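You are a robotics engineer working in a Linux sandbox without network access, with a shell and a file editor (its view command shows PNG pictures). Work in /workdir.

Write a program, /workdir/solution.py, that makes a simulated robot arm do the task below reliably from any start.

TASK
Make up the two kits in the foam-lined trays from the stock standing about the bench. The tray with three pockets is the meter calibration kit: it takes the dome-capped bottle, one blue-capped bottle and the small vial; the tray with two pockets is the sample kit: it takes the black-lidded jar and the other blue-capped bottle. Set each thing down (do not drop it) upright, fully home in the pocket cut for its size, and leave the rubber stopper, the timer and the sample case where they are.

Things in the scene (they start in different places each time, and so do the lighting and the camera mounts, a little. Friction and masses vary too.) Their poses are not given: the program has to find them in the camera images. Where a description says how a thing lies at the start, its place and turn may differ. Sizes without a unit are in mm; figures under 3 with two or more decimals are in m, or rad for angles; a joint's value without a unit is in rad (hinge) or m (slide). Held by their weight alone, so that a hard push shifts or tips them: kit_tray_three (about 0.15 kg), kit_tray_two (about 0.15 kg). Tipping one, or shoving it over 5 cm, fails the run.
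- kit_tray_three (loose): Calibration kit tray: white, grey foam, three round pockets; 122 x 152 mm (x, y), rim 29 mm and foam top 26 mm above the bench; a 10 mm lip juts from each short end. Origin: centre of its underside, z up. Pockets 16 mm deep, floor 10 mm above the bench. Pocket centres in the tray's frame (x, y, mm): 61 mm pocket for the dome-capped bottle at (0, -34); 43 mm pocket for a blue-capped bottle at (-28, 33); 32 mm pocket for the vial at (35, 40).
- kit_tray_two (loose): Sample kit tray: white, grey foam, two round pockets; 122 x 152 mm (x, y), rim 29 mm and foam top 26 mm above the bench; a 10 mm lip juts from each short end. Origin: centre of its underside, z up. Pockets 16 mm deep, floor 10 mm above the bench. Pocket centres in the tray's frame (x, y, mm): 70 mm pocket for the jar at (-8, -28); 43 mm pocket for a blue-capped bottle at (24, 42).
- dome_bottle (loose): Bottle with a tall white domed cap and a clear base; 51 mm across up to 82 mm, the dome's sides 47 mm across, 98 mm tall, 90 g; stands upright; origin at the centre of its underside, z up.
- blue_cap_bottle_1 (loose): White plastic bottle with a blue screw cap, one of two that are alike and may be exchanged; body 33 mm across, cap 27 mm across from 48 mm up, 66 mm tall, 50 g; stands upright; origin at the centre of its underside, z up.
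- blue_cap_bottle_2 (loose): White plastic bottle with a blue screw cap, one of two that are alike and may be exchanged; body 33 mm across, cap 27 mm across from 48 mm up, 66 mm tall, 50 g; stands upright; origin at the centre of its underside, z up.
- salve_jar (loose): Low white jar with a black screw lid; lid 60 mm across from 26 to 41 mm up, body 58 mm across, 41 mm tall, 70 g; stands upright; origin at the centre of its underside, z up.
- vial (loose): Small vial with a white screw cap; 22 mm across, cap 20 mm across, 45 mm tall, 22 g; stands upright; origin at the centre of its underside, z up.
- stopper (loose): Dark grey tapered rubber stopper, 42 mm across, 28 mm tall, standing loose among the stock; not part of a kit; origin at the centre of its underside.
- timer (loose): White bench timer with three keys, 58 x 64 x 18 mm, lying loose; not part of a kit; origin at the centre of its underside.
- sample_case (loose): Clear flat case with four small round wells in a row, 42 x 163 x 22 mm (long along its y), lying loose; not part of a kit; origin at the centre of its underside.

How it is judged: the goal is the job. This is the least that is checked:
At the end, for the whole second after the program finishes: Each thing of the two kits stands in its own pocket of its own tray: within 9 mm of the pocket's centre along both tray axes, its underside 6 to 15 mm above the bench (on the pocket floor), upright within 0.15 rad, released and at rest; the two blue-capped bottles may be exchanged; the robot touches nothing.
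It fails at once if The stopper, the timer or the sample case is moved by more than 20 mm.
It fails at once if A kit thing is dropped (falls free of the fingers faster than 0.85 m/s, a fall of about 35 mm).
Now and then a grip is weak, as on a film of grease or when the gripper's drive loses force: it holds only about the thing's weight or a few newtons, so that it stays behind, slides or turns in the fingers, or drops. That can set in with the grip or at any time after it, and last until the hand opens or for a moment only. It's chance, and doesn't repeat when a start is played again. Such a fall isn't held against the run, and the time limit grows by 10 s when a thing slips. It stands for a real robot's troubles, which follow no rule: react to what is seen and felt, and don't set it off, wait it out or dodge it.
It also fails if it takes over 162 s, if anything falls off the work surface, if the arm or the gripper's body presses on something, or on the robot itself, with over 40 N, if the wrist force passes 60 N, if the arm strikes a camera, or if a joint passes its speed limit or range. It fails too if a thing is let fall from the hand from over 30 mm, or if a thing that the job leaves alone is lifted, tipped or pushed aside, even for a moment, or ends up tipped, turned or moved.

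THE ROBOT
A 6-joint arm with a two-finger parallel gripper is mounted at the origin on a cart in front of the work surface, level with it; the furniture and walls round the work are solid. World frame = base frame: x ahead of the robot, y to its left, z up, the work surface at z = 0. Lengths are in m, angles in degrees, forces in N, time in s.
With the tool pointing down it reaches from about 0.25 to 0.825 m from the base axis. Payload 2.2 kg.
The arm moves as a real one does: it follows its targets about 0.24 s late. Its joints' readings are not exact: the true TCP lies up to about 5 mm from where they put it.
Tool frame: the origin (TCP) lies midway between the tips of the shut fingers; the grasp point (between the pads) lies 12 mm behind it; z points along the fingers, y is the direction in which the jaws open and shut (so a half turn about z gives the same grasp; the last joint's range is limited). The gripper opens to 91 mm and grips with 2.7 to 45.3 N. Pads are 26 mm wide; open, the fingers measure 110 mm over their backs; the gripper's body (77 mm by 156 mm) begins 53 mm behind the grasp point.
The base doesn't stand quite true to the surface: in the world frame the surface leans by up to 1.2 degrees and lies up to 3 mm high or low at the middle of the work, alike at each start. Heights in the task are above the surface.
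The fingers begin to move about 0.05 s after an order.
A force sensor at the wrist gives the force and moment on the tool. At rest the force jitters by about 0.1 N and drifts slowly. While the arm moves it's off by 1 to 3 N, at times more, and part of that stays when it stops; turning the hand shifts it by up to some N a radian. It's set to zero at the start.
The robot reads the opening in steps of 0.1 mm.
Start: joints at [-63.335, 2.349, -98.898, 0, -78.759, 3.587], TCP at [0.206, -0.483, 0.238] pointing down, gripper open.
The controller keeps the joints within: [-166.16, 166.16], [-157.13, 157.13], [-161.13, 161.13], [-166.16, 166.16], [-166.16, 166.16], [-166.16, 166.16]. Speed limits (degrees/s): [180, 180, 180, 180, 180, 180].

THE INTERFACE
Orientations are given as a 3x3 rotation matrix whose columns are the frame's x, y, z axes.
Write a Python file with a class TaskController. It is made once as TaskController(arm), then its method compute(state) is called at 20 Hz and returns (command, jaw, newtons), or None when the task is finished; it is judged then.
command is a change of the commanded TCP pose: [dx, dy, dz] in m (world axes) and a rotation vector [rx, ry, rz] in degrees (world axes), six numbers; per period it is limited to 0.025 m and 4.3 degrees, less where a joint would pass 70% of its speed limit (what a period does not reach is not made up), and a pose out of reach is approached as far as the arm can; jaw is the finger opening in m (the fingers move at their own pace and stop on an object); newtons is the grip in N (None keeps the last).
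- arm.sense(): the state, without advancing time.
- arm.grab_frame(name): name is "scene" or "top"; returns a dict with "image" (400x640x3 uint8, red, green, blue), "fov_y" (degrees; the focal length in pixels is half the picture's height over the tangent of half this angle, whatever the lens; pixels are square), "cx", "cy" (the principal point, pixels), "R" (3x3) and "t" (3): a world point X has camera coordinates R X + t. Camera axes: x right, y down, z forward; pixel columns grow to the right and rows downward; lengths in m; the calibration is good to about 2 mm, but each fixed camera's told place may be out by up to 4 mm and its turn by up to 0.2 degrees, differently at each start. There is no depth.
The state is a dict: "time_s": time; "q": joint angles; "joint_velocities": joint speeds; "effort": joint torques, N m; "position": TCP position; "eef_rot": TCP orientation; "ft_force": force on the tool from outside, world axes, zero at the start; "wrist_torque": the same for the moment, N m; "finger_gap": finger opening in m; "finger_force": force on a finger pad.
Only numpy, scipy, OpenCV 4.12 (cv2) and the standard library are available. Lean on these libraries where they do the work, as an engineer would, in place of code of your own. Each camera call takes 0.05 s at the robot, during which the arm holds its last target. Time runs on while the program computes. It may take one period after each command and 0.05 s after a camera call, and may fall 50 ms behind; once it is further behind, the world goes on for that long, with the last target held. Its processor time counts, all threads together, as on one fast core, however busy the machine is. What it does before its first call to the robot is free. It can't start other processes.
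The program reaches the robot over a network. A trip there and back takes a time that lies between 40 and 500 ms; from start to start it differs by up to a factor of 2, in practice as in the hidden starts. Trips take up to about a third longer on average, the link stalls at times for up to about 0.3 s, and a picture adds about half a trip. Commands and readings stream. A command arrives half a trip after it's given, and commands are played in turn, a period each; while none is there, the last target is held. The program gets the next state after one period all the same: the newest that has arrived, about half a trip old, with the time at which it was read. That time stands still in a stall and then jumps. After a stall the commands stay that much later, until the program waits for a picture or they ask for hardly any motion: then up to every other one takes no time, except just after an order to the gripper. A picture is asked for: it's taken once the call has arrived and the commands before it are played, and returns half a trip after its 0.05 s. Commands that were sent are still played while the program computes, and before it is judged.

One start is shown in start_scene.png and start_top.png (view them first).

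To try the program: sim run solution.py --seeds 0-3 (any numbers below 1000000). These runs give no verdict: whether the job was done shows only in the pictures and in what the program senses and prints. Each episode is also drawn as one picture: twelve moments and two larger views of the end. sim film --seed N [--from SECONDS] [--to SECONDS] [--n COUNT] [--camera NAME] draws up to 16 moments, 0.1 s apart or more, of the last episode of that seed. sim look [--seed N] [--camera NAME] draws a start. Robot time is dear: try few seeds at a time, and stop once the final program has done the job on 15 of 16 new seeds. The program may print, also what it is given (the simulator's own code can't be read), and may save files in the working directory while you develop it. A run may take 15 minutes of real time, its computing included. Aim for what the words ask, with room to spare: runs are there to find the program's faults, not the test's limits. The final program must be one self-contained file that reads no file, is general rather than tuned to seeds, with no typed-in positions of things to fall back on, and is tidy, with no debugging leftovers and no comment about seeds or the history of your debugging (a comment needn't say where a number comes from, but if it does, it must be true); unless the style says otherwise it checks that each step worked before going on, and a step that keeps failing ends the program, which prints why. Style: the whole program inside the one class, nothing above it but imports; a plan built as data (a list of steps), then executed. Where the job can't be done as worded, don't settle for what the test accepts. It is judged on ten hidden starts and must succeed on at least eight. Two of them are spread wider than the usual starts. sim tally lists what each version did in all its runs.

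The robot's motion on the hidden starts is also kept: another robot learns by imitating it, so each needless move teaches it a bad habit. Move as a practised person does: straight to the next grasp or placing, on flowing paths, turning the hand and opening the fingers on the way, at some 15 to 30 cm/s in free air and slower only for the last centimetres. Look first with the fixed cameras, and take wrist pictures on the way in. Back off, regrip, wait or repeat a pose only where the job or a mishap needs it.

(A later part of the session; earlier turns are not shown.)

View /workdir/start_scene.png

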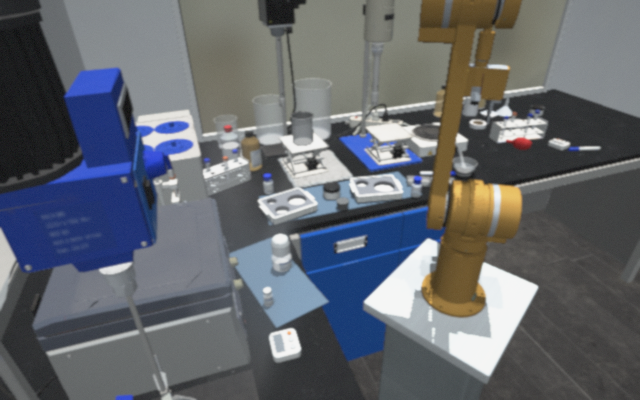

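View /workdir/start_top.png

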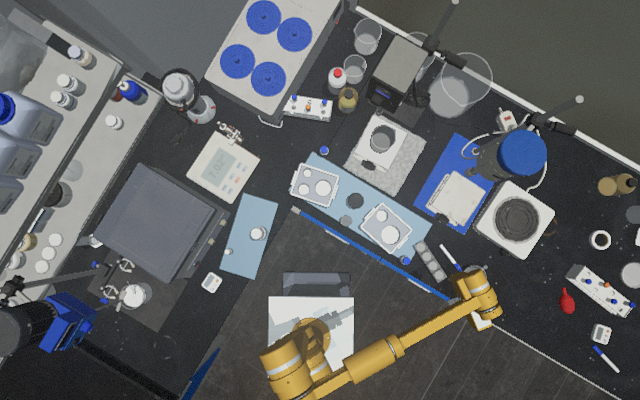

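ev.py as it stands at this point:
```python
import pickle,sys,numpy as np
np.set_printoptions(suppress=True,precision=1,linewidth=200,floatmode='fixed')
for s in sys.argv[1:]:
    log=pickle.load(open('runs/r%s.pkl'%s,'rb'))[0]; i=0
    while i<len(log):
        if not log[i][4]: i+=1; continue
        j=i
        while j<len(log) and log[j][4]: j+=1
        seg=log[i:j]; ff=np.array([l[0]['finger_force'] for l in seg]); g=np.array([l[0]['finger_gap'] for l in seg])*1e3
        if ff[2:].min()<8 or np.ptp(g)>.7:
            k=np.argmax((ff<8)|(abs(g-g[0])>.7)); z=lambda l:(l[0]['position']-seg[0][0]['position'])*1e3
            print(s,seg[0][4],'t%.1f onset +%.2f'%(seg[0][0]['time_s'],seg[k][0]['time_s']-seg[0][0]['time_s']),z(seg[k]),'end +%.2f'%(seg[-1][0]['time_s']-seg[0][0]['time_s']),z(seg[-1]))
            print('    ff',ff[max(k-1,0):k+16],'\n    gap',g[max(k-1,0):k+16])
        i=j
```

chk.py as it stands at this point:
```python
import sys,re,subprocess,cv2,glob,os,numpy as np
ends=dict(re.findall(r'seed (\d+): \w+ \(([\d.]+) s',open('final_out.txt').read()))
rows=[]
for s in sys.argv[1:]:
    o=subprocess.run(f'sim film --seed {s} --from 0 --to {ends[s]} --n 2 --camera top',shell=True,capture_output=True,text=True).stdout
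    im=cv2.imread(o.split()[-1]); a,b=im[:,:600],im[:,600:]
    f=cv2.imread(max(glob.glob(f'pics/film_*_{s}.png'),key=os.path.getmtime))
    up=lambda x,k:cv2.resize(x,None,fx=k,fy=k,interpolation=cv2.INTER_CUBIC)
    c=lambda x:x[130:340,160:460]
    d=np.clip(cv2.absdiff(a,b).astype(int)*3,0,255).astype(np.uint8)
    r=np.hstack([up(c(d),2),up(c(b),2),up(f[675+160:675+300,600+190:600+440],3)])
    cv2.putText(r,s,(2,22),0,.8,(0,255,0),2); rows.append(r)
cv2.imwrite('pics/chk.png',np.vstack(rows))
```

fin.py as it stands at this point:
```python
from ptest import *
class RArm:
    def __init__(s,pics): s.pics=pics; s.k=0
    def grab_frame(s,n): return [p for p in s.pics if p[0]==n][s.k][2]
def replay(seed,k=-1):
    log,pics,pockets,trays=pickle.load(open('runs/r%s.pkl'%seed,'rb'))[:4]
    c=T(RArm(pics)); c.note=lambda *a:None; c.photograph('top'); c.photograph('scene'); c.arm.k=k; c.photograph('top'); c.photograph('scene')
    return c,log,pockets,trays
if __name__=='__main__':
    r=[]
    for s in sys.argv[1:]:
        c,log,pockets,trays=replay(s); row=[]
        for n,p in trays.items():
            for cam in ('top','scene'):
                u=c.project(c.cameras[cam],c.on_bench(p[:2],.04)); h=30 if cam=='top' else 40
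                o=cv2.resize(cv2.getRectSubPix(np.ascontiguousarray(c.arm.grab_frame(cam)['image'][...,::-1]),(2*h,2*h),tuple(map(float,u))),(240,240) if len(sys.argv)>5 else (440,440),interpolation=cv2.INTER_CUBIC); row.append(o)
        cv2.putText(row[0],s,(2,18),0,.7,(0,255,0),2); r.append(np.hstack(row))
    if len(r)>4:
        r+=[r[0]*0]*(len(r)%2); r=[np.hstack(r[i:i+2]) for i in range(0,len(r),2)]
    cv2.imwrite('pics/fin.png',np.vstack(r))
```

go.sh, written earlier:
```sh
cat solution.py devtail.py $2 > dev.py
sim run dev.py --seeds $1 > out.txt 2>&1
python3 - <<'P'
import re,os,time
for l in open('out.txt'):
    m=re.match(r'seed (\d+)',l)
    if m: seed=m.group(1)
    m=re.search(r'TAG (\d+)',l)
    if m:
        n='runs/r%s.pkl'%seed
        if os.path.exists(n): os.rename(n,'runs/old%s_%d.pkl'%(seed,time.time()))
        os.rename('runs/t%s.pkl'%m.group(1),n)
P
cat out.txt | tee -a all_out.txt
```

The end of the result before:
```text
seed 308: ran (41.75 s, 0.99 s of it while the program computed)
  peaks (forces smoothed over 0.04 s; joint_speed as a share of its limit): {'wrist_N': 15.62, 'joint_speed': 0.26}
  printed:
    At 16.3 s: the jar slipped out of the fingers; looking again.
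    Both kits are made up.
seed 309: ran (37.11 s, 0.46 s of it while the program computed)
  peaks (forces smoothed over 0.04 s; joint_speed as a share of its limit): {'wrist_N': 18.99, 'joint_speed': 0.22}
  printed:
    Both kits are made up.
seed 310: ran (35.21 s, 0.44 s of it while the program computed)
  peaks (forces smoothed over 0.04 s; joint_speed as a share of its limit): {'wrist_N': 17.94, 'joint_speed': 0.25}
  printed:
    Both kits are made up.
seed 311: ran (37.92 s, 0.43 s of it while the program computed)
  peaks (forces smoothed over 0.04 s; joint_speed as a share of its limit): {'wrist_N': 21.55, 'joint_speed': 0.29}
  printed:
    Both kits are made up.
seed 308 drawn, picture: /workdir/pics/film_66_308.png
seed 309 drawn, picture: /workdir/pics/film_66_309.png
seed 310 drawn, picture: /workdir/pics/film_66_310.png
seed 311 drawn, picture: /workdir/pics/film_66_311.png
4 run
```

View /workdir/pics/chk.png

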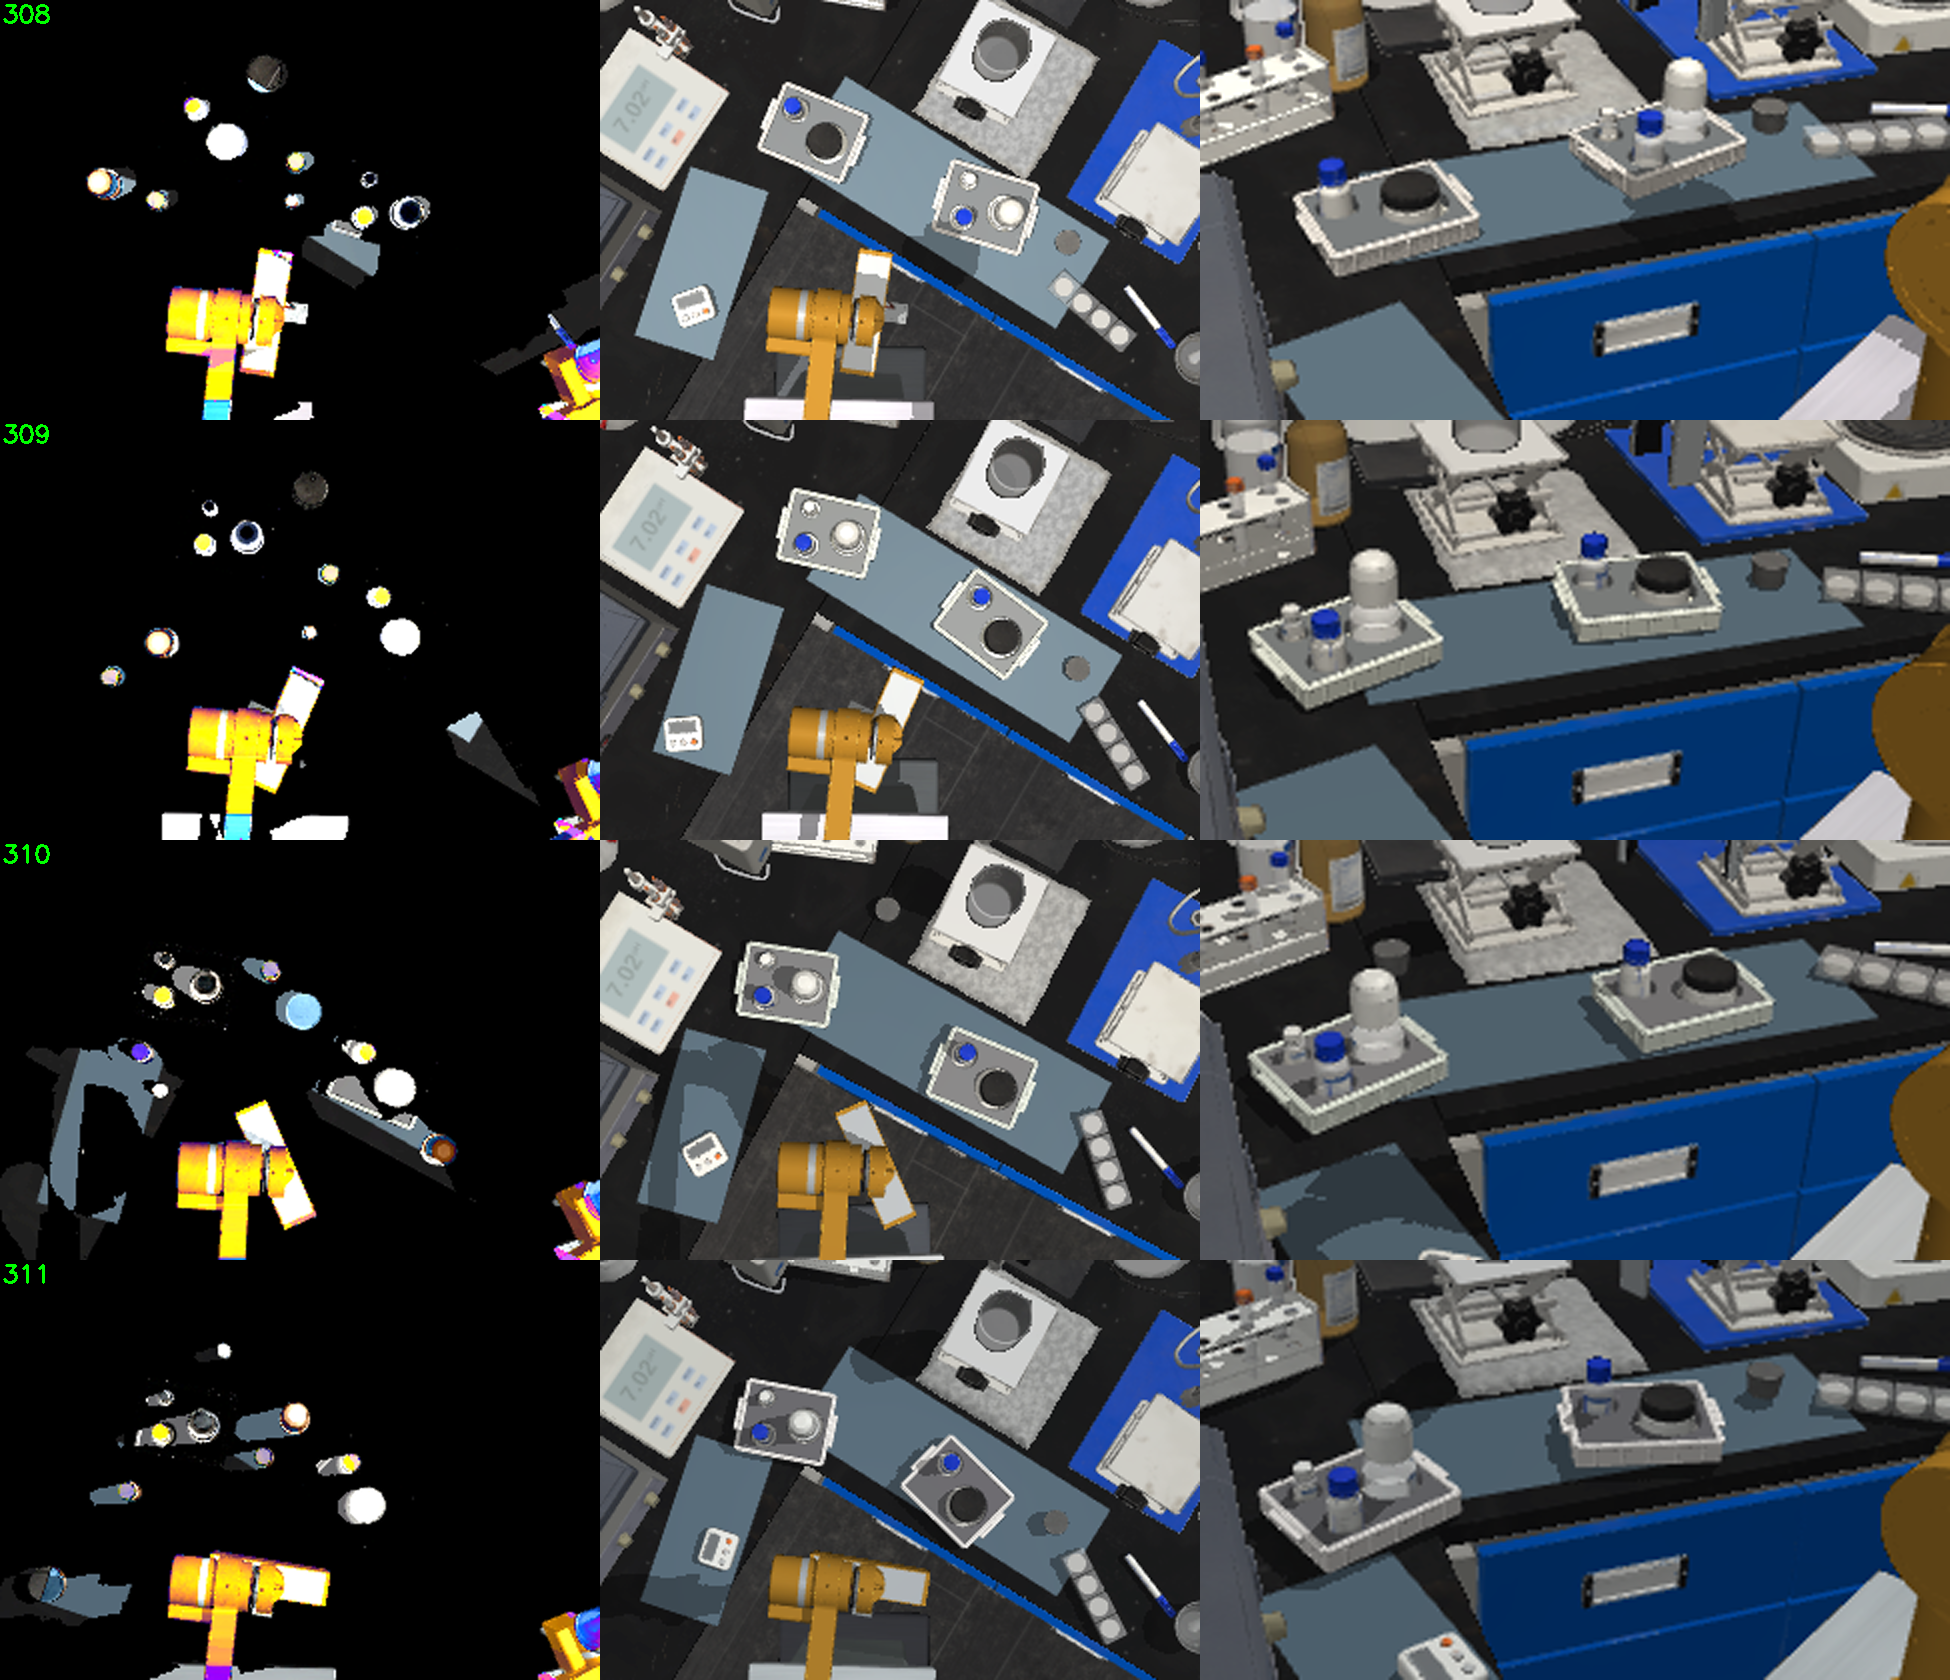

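```bash
cd /workdir; grep -h slipped all_out.txt final_out.txt | sed 's/.*s: //' | sort | uniq -c; ls runs | grep -E 'old5_|r5\.'; python3 ev.py 5 106 177; for f in runs/old5_*; do cp $f runs/rX.pkl; echo $f; python3 ev.py X; done; grep -E "^seed [0-9]+:|slipped" all_out.txt | cut -c1-70
```

```text
      1     MISHAP the blue slipped out of the fingers 12.1667
      1     MISHAP the blue slipped out of the fingers 19.5333
      1     MISHAP the blue slipped out of the fingers 23.1
      1     MISHAP the dome slipped out of the fingers 30.275
      1     MISHAP the jar slipped out of the fingers 23.1583
      1     MISHAP the jar slipped out of the fingers 30.0417
      1     MISHAP the jar slipped out of the fingers 30.3417
      1     MISHAP the jar slipped out of the fingers 31.0917
      1     the blue slipped out of the fingers 5.0667
      5 the blue slipped out of the fingers.
      2 the blue slipped out of the fingers; looking again.
      3 the dome slipped out of the fingers.
      6 the jar slipped out of the fingers; looking again.
      4 the vial slipped out of the fingers.
old5_1799222758.pkl
old5_1799223002.pkl
r5.pkl
5 blue t9.7 onset +2.57 [-167.2   -8.2   21.7] end +7.47 [-254.5 -169.6   -5.2]
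    ff [10.3 10.4 10.4 10.4 10.5 10.5 10.4 10.5 10.5 10.5 10.1  9.8  9.7  9.7  9.7  9.7  9.7] 
    gap [32.5 32.9 33.0 33.3 33.4 33.7 33.7 33.8 33.8 33.8 33.7 33.6 33.6 33.6 33.6 33.6 33.6]
5 jar t30.5 onset +0.20 [0.1 0.1 0.0] end +0.74 [-4.3 -1.5 10.9]
    ff [10.0  5.6  2.3  2.1  2.0  2.0  2.0  2.0  2.0  2.0  2.0  2.0  1.9] 
    gap [57.1 57.3 57.5 57.7 57.7 57.7 57.7 57.7 57.5 57.1 56.3 55.6 53.6]
106 blue t3.9 onset +0.16 [ 0.1 -0.1 -0.1] end +1.06 [-2.6  2.6 33.6]
    ff [10.0  9.9  9.8  9.8  9.8  9.8  9.8  9.8  9.8  9.8  9.8  9.8  9.8  9.8  9.8  9.8  9.8] 
    gap [31.2 30.4 30.4 30.4 30.6 30.6 30.6 30.6 30.6 30.6 30.6 30.6 30.4 30.3 30.1 29.6 27.9]
177 blue t9.3 onset +0.21 [-0.0  0.0 -0.0] end +1.06 [-2.2  1.3 38.1]
    ff [10.1  1.8  1.1  1.0  1.0  1.0  1.0  1.0  1.0  1.0  1.0  1.0  1.0  1.0  1.2  1.0  1.2] 
    gap [31.8 31.9 32.1 32.1 32.1 32.1 32.1 32.1 32.1 32.1 32.1 31.9 31.9 31.8 31.0 28.6 27.0]
runs/old5_1799222758.pkl
X dome t29.3 onset +0.74 [-5.1  0.3 10.7] end +0.90 [-1.9  0.3 33.8]
    ff [10.0 10.0 10.0 10.0  9.9] 
    gap [44.9 44.4 44.0 43.2 39.2]
runs/old5_1799223002.pkl
X blue t9.7 onset +2.56 [-167.0   -8.1   21.4] end +8.00 [-254.5 -169.5   -6.7]
    ff [10.3 10.4 10.4 10.5 10.5 10.4 10.5 10.4 10.4 10.4 10.0  9.7  9.7  9.7  9.7  9.7  9.7] 
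    gap [32.6 32.9 33.0 33.3 33.6 33.7 33.8 33.8 33.8 33.8 33.7 33.6 33.6 33.6 33.6 33.6 33.6]
X jar t30.9 onset +0.24 [-0.0  0.0 -0.0] end +0.73 [-4.1 -1.2 10.2]
    ff [10.1  2.3  1.8  1.7  1.7  1.7  1.7  1.7  1.7  1.7  1.7  1.7] 
    gap [57.1 57.5 57.7 57.7 57.7 57.7 57.7 57.7 57.1 56.4 54.9 54.0]
X jar t38.1 onset +0.64 [-1.7 -0.6  3.0] end +0.74 [-3.7 -1.4  9.7]
    ff [10.1 10.1 10.1 10.1] 
    gap [56.7 55.9 54.7 53.3]
seed 0: ran (38.66 s, 0.37 s of it while the program computed)
seed 1: ran (38.32 s, 0.39 s of it while the program computed)
seed 2: ran (37.25 s, 0.4 s of it while the program computed)
seed 3: ran (44.64 s, 0.47 s of it while the program computed)
    the blue slipped out of the fingers 5.0667
seed 4: ran (38.33 s, 0.7 s of it while the program computed)
seed 5: ran (43.4 s, 0.98 s of it while the program computed)
    MISHAP the dome slipped out of the fingers 30.275
seed 6: ran (37.27 s, 0.64 s of it while the program computed)
seed 7: ran (33.62 s, 0.65 s of it while the program computed)
seed 8: ran (42.78 s, 0.84 s of it while the program computed)
    MISHAP the jar slipped out of the fingers 30.3417
seed 9: ran (52.54 s, 1.14 s of it while the program computed)
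    MISHAP the blue slipped out of the fingers 12.1667
    MISHAP the blue slipped out of the fingers 19.5333
seed 10: ran (42.67 s, 0.82 s of it while the program computed)
    MISHAP the jar slipped out of the fingers 30.0417
seed 11: ran (43.38 s, 0.73 s of it while the program computed)
    MISHAP the jar slipped out of the fingers 31.0917
seed 12: ran (43.53 s, 0.47 s of it while the program computed)
    MISHAP the jar slipped out of the fingers 23.1583
seed 13: ran (41.3 s, 0.83 s of it while the program computed)
seed 14: ran (43.66 s, 0.48 s of it while the program computed)
    MISHAP the blue slipped out of the fingers 23.1
seed 15: ran (38.58 s, 1.03 s of it while the program computed)
seed 16: ran (72.24 s, 2.42 s of it while the program computed)
    MISHAP at 5.9 s: the blue slipped out of the fingers.
    MISHAP at 25.2 s: the vial slipped out of the fingers.
    MISHAP at 38.2 s: the dome slipped out of the fingers.
seed 17: ran (52.44 s, 2.01 s of it while the program computed)
    MISHAP at 4.8 s: the blue slipped out of the fingers.
    MISHAP at 11.9 s: the vial slipped out of the fingers.
    MISHAP at 19.4 s: the dome slipped out of the fingers.
seed 18: ran (76.08 s, 2.71 s of it while the program computed)
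    MISHAP at 5.8 s: the blue slipped out of the fingers.
    MISHAP at 13.9 s: the vial slipped out of the fingers.
    MISHAP at 54.6 s: the dome slipped out of the fingers.
    MISHAP at 61.4 s: the blue slipped out of the fingers.
seed 19: ran (72.53 s, 2.17 s of it while the program computed)
    MISHAP at 12.2 s: the blue slipped out of the fingers.
    MISHAP at 26.0 s: the vial slipped out of the fingers.
seed 21: ran (36.09 s, 0.51 s of it while the program computed)
seed 106: ran (44.29 s, 0.7 s of it while the program computed)
    At 5.0 s: the blue slipped out of the fingers; looking again.
seed 134: ran (34.94 s, 0.54 s of it while the program computed)
seed 177: ran (42.62 s, 0.74 s of it while the program computed)
    At 10.4 s: the blue slipped out of the fingers; looking again.
seed 5: ran (64.79 s, 0.99 s of it while the program computed)
    At 31.7 s: the jar slipped out of the fingers; looking again.
    At 38.9 s: the jar slipped out of the fingers; looking again.
seed 5: ran (57.33 s, 0.85 s of it while the program computed)
    At 31.3 s: the jar slipped out of the fingers; looking again.
```

```bash
cd /workdir; python3 ev.py 0 1 2 3 4 6 7 8 9 10 11 12 13 14 15 21 134 2>&1 | cut -c1-130
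```

```bash
cd /workdir; bash go.sh 300,304,308; python3 ev.py 300 304 308
```

```text
3 blue t4.1 onset +0.20 [ 0.0  0.0 -0.0] end +0.93 [-1.6  1.5 37.6]
    ff [9.0 4.4 4.1 4.1 4.1 4.1 4.1 4.1 4.1 4.0 4.1 4.1 4.1 4.1 4.1 4.1 4.0] 
    gap [31.0 31.2 31.2 31.2 31.2 31.2 31.2 31.2 31.2 30.7 30.4 30.3 29.7 27.5 26.7 26.0 25.3]
3 vial t23.8 onset +1.26 [ 18.9 -32.5  63.7] end +3.36 [   8.1 -430.9    8.2]
    ff [11.9  2.8 13.3 12.1 12.1 12.1 12.1 12.1 12.1 12.1 12.1 12.1 12.1 12.1 12.1 12.1 12.1] 
    gap [20.3 21.0 19.0 18.9 18.9 18.9 18.9 18.9 18.9 18.9 18.9 18.9 18.9 18.9 18.9 18.9 18.9]
8 blue t10.8 onset +0.50 [-0.1 -0.0 -0.1] end +3.19 [-172.6 -260.5    7.4]
    ff [10.0 10.0 10.0 10.0 10.0 10.0 10.0 10.0 10.0 10.0 10.0 10.0 10.0 10.0 10.0 10.0 10.0] 
    gap [31.6 30.6 30.6 30.6 30.6 30.6 30.6 30.6 30.6 30.6 30.6 30.6 30.6 30.6 30.6 30.6 30.6]
8 jar t29.6 onset +0.21 [ 0.0 -0.0  0.0] end +0.71 [-4.4  0.6 11.0]
    ff [8.4 5.7 5.5 5.5 5.4 5.4 5.4 5.4 5.4 5.4 5.4 5.4] 
    gap [57.4 57.5 57.7 57.7 57.7 57.7 57.7 57.5 57.1 56.2 55.1 53.6]
9 blue t11.2 onset +0.55 [-1.0 -1.2  1.3] end +0.90 [-1.5 -1.5 34.5]
    ff [8.4 8.2 8.4 8.4 8.4 8.4 8.3 8.3 8.4] 
    gap [32.3 30.4 30.3 30.0 29.5 27.4 26.6 26.2 25.3]
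9 blue t18.6 onset +0.25 [ 0.1  0.0 -0.1] end +0.94 [-0.5 -1.3 37.1]
    ff [8.1 5.2 5.0 5.0 5.0 5.0 5.0 5.0 5.0 5.1 5.0 4.9 5.0 4.9 5.0 4.7] 
    gap [31.0 31.1 31.2 31.2 31.2 31.2 31.2 31.1 31.0 30.3 30.0 28.6 27.5 26.6 25.8 24.8]
10 jar t29.4 onset +0.54 [-1.7  0.2  3.4] end +0.64 [-3.8  0.4  9.8]
    ff [10.1 10.1 10.0 10.0] 
    gap [57.0 56.2 55.2 54.0]
11 jar t30.4 onset +0.20 [ 0.0 -0.0  0.0] end +0.64 [-4.2  0.5 10.4]
    ff [10.1  5.0  4.7  4.7  4.7  4.7  4.6  4.7  4.7  4.7  4.7] 
    gap [57.3 57.5 57.5 57.5 57.5 57.5 57.5 57.0 56.3 55.2 54.1]
12 jar t22.4 onset +0.56 [-1.1 -1.0  2.3] end +0.72 [-3.6 -3.2 12.2]
    ff [10.1 10.1 10.1 10.1  8.1] 
    gap [57.0 56.4 55.5 54.5 51.8]
14 blue t22.2 onset +0.20 [ 0.1 -0.0 -0.0] end +0.89 [-3.2  0.0 31.7]
    ff [10.0  5.6  4.3  4.2  4.2  4.2  4.2  4.2  4.1  4.1  4.1  4.1  4.2  4.1  4.1  4.1] 
    gap [31.4 31.4 31.4 31.4 31.4 31.4 31.4 31.4 31.4 31.4 31.2 31.0 29.6 27.4 26.4 25.9]
```

```text
seed 300: ran (40.73 s, 0.57 s of it while the program computed)
  peaks (forces smoothed over 0.04 s; joint_speed as a share of its limit): {'wrist_N': 18.6, 'joint_speed': 0.34}
  printed:
    rel 7.1 jar 0.01 [ 0.3 -0.4  0.1] [-0.7  0.1  2.3] 0.024
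    rel 12.8 blue 0.01 [ 0.9 -0.2  0.6] [-0.7 -0.1  3.9] 0.024
    rel 19.2 vial 0.01 [ 0.5 -0.3  2. ] [-0.8  1.9 11.3] 0.024
    At 23.1 s: the dome slipped out of the fingers; looking again.
    rel 30.8 dome 0.01 [ 0.3 -0.5  1.5] [-1.3  1.9 11.5] 0.052
    rel 36.6 blue 0.01 [ 0.3 -0.5  1.6] [-2.2  0.9 13.6] 0.024
    Both kits are made up.
    TAG 42494972
seed 304: ran (43.53 s, 0.62 s of it while the program computed)
  peaks (forces smoothed over 0.04 s; joint_speed as a share of its limit): {'wrist_N': 16.71, 'joint_speed': 0.32}
  printed:
    At 6.2 s: the vial slipped out of the fingers; looking again.
    rel 15.8 vial 0.01 [ 0.7 -0.3  0.5] [-0.5  0.1  2.8] 0.024
    rel 21.6 blue 0.01 [ 0.5 -0.4  0.4] [-0.7 -0.6  4.9] 0.024
    rel 28.4 dome 0.01 [ 0.3 -0.4  0.7] [-0.8 -0.1  5.4] 0.052
    rel 33.9 jar 0.01 [ 0.4 -0.4  1.6] [-1.   0.9 11.8] 0.024
    rel 39.2 blue 0.01 [ 0.3 -0.2  1.6] [-1.7  1.4 11.6] 0.024
    Both kits are made up.
    TAG 64761709
seed 308: ran (35.45 s, 0.51 s of it while the program computed)
  peaks (forces smoothed over 0.04 s; joint_speed as a share of its limit): {'wrist_N': 18.13, 'joint_speed': 0.22}
  printed:
    rel 7.1 blue 0.01 [ 0.3 -0.3  1.7] [-1.4  1.8 12.5] 0.024
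    rel 12.5 vial 0.01 [ 0.8 -0.5  1. ] [0.1 0.4 4.8] 0.024
    rel 18.0 jar 0.01 [ 0.3 -0.5  3.6] [-0.8 -0.9  6.9] 0.024
    rel 23.6 blue 0.01 [1.  0.  0.7] [0.3 0.6 3.5] 0.024
    rel 30.9 dome 0.01 [ 0.3 -0.5  2.5] [-0.4 -0.4  5.7] 0.052
    Both kits are made up.
    TAG 71759678
seed 300 drawn, picture: /workdir/pics/film_69_300.png
seed 304 drawn, picture: /workdir/pics/film_69_304.png
seed 308 drawn, picture: /workdir/pics/film_69_308.png
3 run
300 dome t22.2 onset +0.65 [-4.6  0.3  7.2] end +0.84 [-2.6  0.3 31.3]
    ff [8.1 8.1 8.1 8.1 8.1 8.1] 
    gap [45.2 44.9 44.5 43.8 42.9 40.7]
304 vial t5.3 onset +0.20 [-0.1 -0.1 -0.3] end +0.80 [-5.4 -5.0 18.2]
    ff [10.6  3.2  1.4  1.2  1.2  1.2  1.2  1.2  1.2  1.2  1.2  1.2  1.2  0.0] 
    gap [19.7 20.3 20.8 21.2 21.2 21.4 21.4 21.2 20.5 19.9 19.0 18.9 18.4 11.5]
```

```bash
cd /workdir; sim run solution.py --seeds 312-315 2>&1 | tee -a final_out.txt; python3 chk.py 312 313 314 315; python3 fin.py 300 304 308; cmp solution.py sol_final_candidate.py && echo unchanged; sim tally | tail -30
```

View /workdir/pics/chk.png

View /workdir/pics/fin.png

```text
seed 312: ran (42.98 s, 0.71 s of it while the program computed)
  peaks (forces smoothed over 0.04 s; joint_speed as a share of its limit): {'wrist_N': 28.46, 'joint_speed': 0.27}
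  printed:
    At 28.7 s: the jar slipped out of the fingers; looking again.
    Both kits are made up.
seed 313: ran (45.73 s, 0.8 s of it while the program computed)
  peaks (forces smoothed over 0.04 s; joint_speed as a share of its limit): {'wrist_N': 15.23, 'joint_speed': 0.26}
  printed:
    At 18.4 s: the dome slipped out of the fingers; looking again.
    Both kits are made up.
seed 314: ran (43.33 s, 0.81 s of it while the program computed)
  peaks (forces smoothed over 0.04 s; joint_speed as a share of its limit): {'wrist_N': 18.43, 'joint_speed': 0.33}
  printed:
    At 29.1 s: the dome slipped out of the fingers; looking again.
    Both kits are made up.
seed 315: ran (39.72 s, 0.6 s of it while the program computed)
  peaks (forces smoothed over 0.04 s; joint_speed as a share of its limit): {'wrist_N': 19.69, 'joint_speed': 0.29}
  printed:
    Both kits are made up.
seed 312 drawn, picture: /workdir/pics/film_73_312.png
seed 313 drawn, picture: /workdir/pics/film_73_313.png
seed 314 drawn, picture: /workdir/pics/film_73_314.png
seed 315 drawn, picture: /workdir/pics/film_73_315.png
4 run
unchanged
version 1, grab.py: 2 runs, on seeds 0-1; peak wrist force 0 N, highest fall 0 mm, largest shift of a thing to be left alone 0 mm
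version 2, grab.py: 22 runs, on seeds 2-23; peak wrist force 0 N, highest fall 0 mm, largest shift of a thing to be left alone 0 mm
version 3, exp1.py: 4 runs, on seeds 0-3; peak wrist force 48 N, highest fall 0 mm, largest shift of a thing to be left alone 0 mm
version 4, dev.py: 4 runs, on seeds 0-3; peak wrist force 27 N, highest fall 0 mm, largest shift of a thing to be left alone 0 mm
version 5, dev.py: 12 runs, on seeds 4-15; peak wrist force 29 N, highest fall 20 mm, largest shift of a thing to be left alone 0 mm
version 6, dev.py: 4 runs, on seeds 16-19; peak wrist force 39 N, highest fall 78 mm, largest shift of a thing to be left alone 2 mm
version 7, dev.py: 4 runs, on seeds 21,106,134,177; peak wrist force 21 N, highest fall 0 mm, largest shift of a thing to be left alone 0 mm
version 8, dev.py: 1 runs, on seeds 5; peak wrist force 25 N, highest fall 0 mm, largest shift of a thing to be left alone 0 mm
version 9, dev.py: 1 runs, on seeds 5; peak wrist force 25 N, highest fall 0 mm, largest shift of a thing to be left alone 0 mm
version 10, solution.py as it stands: 16 runs, on seeds 300-315; peak wrist force 28 N, highest fall 0 mm, largest shift of a thing to be left alone 0 mm
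version 11, dev.py: 3 runs, on seeds 300,304,308; peak wrist force 19 N, highest fall 0 mm, largest shift of a thing to be left alone 0 mm
```

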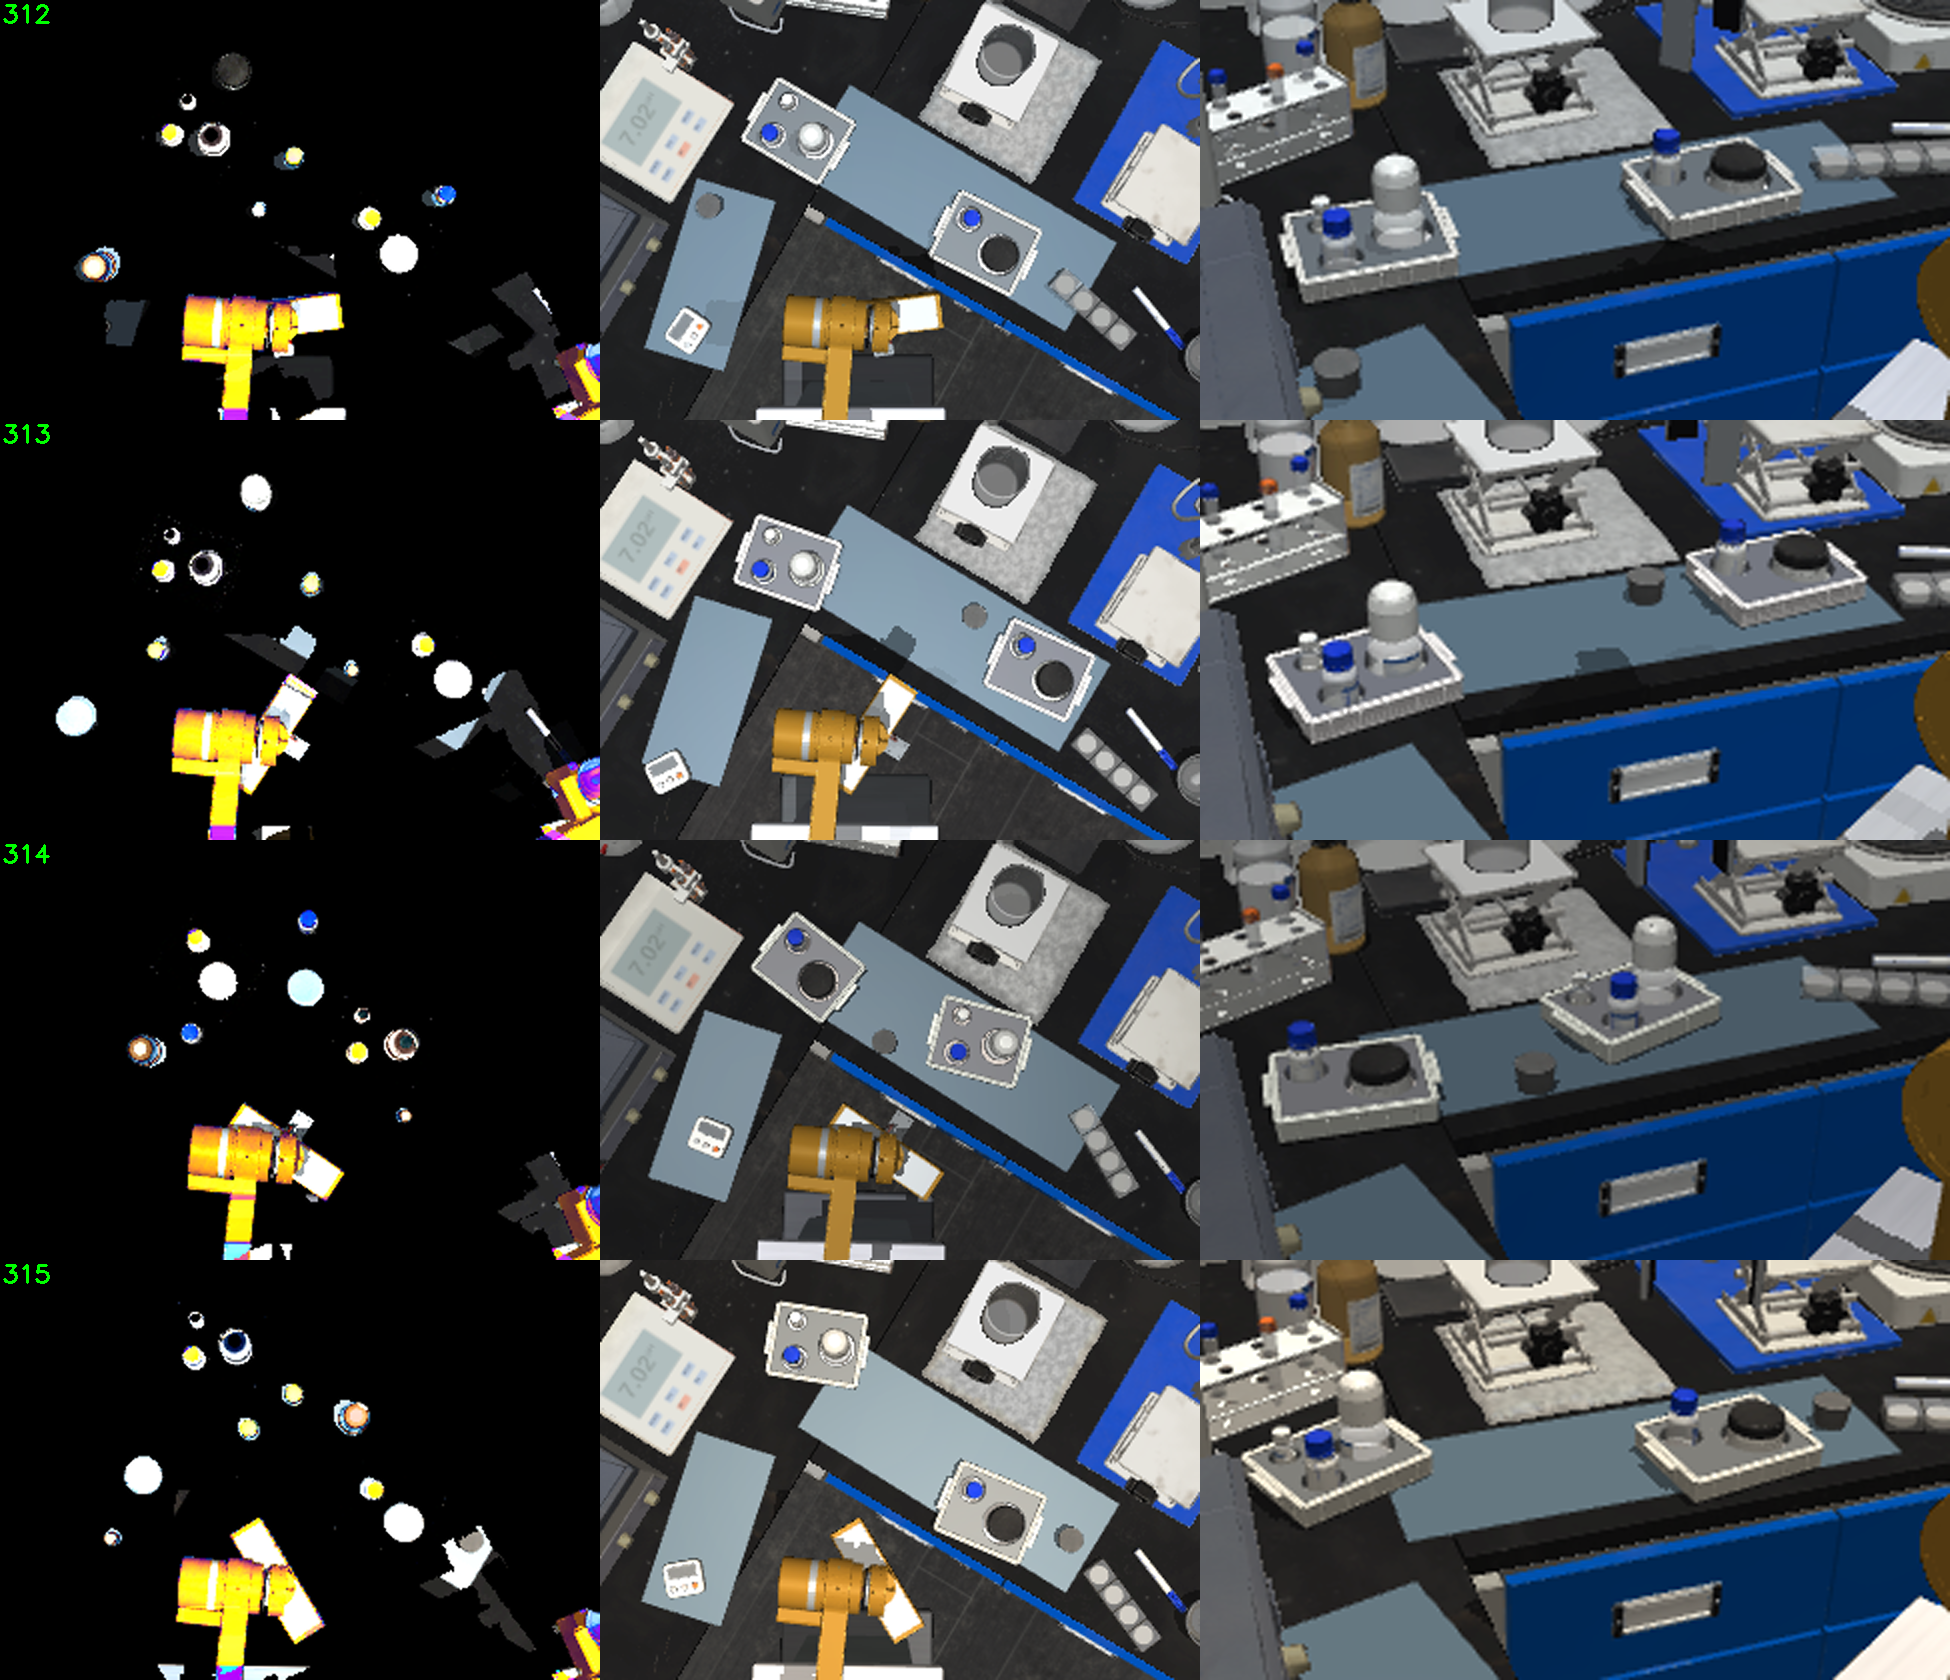

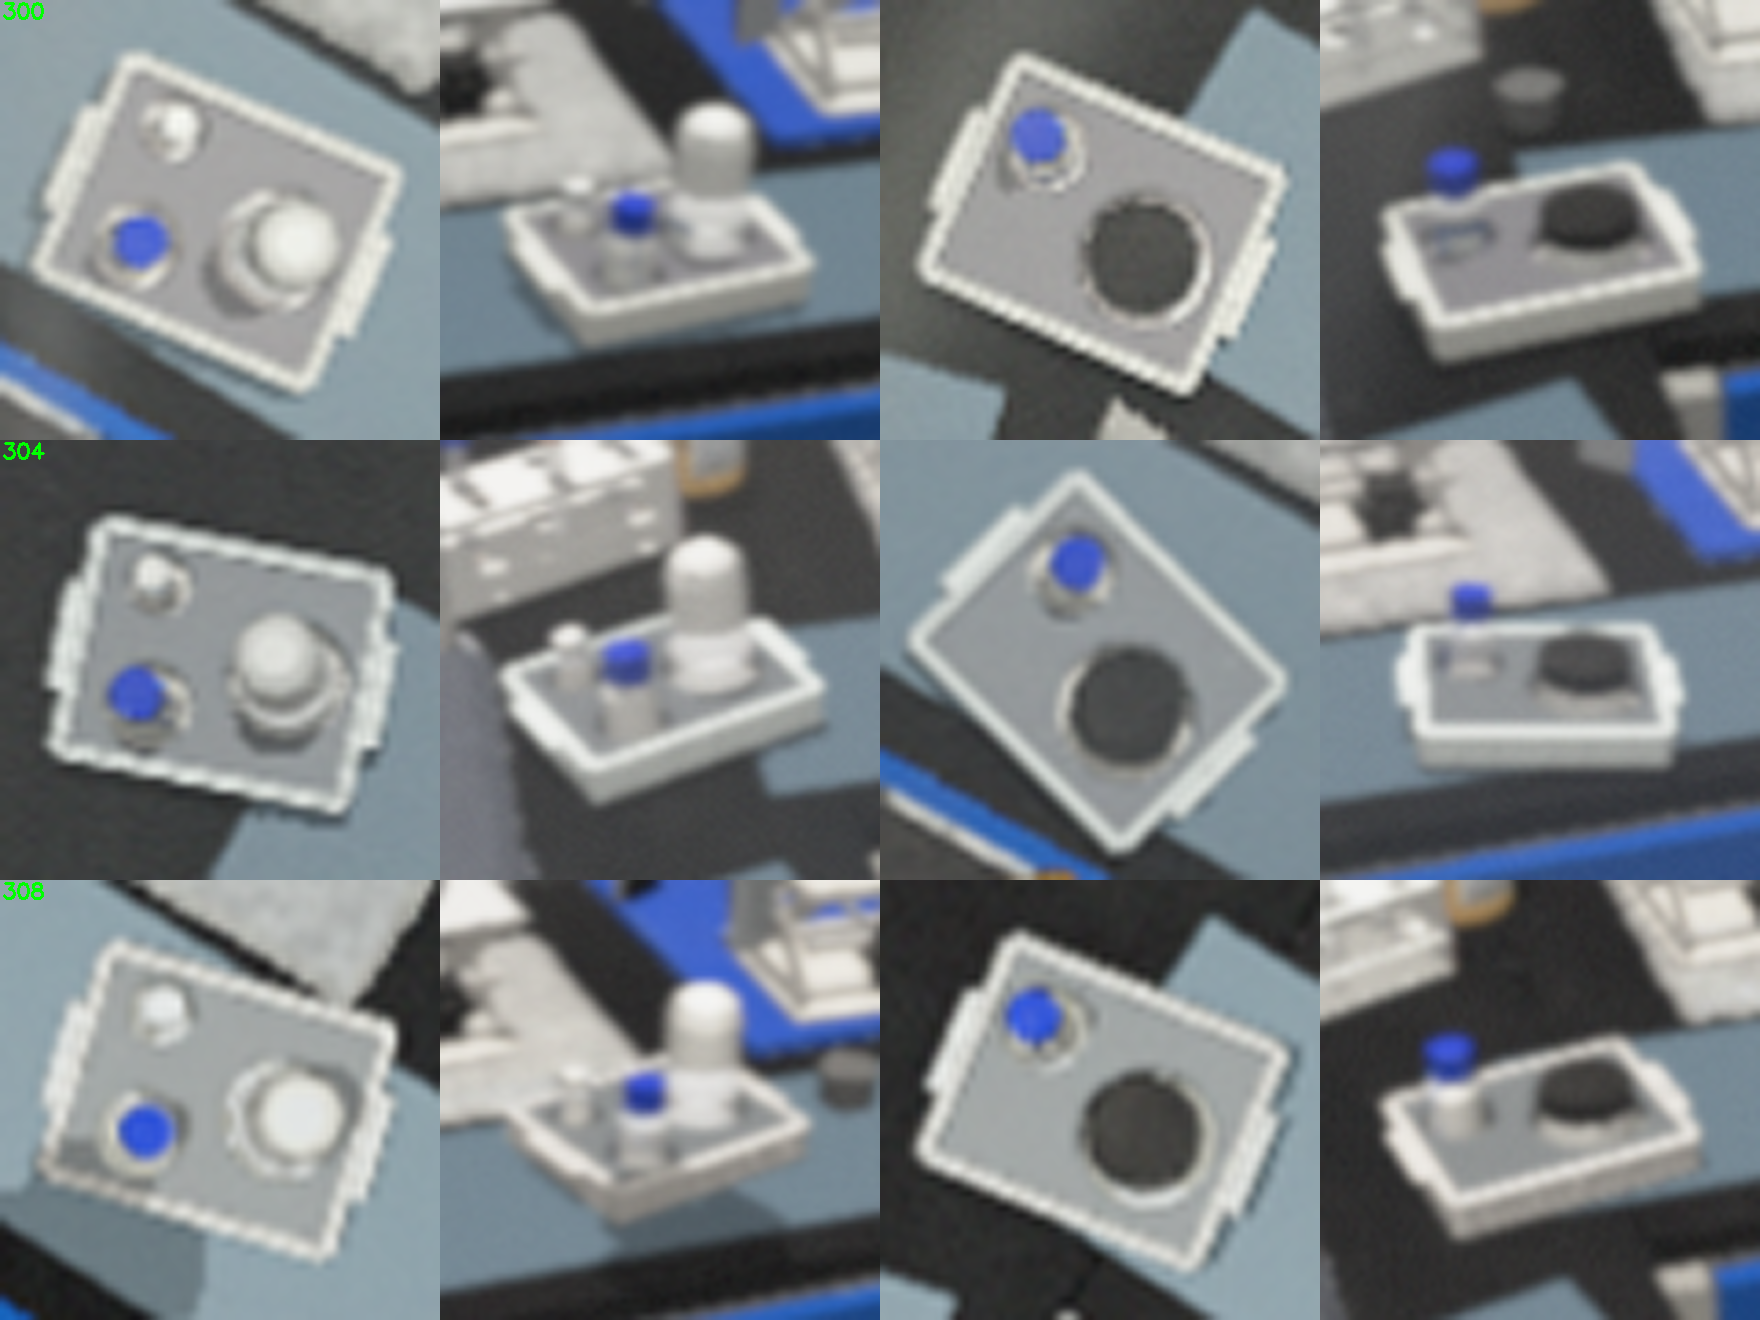

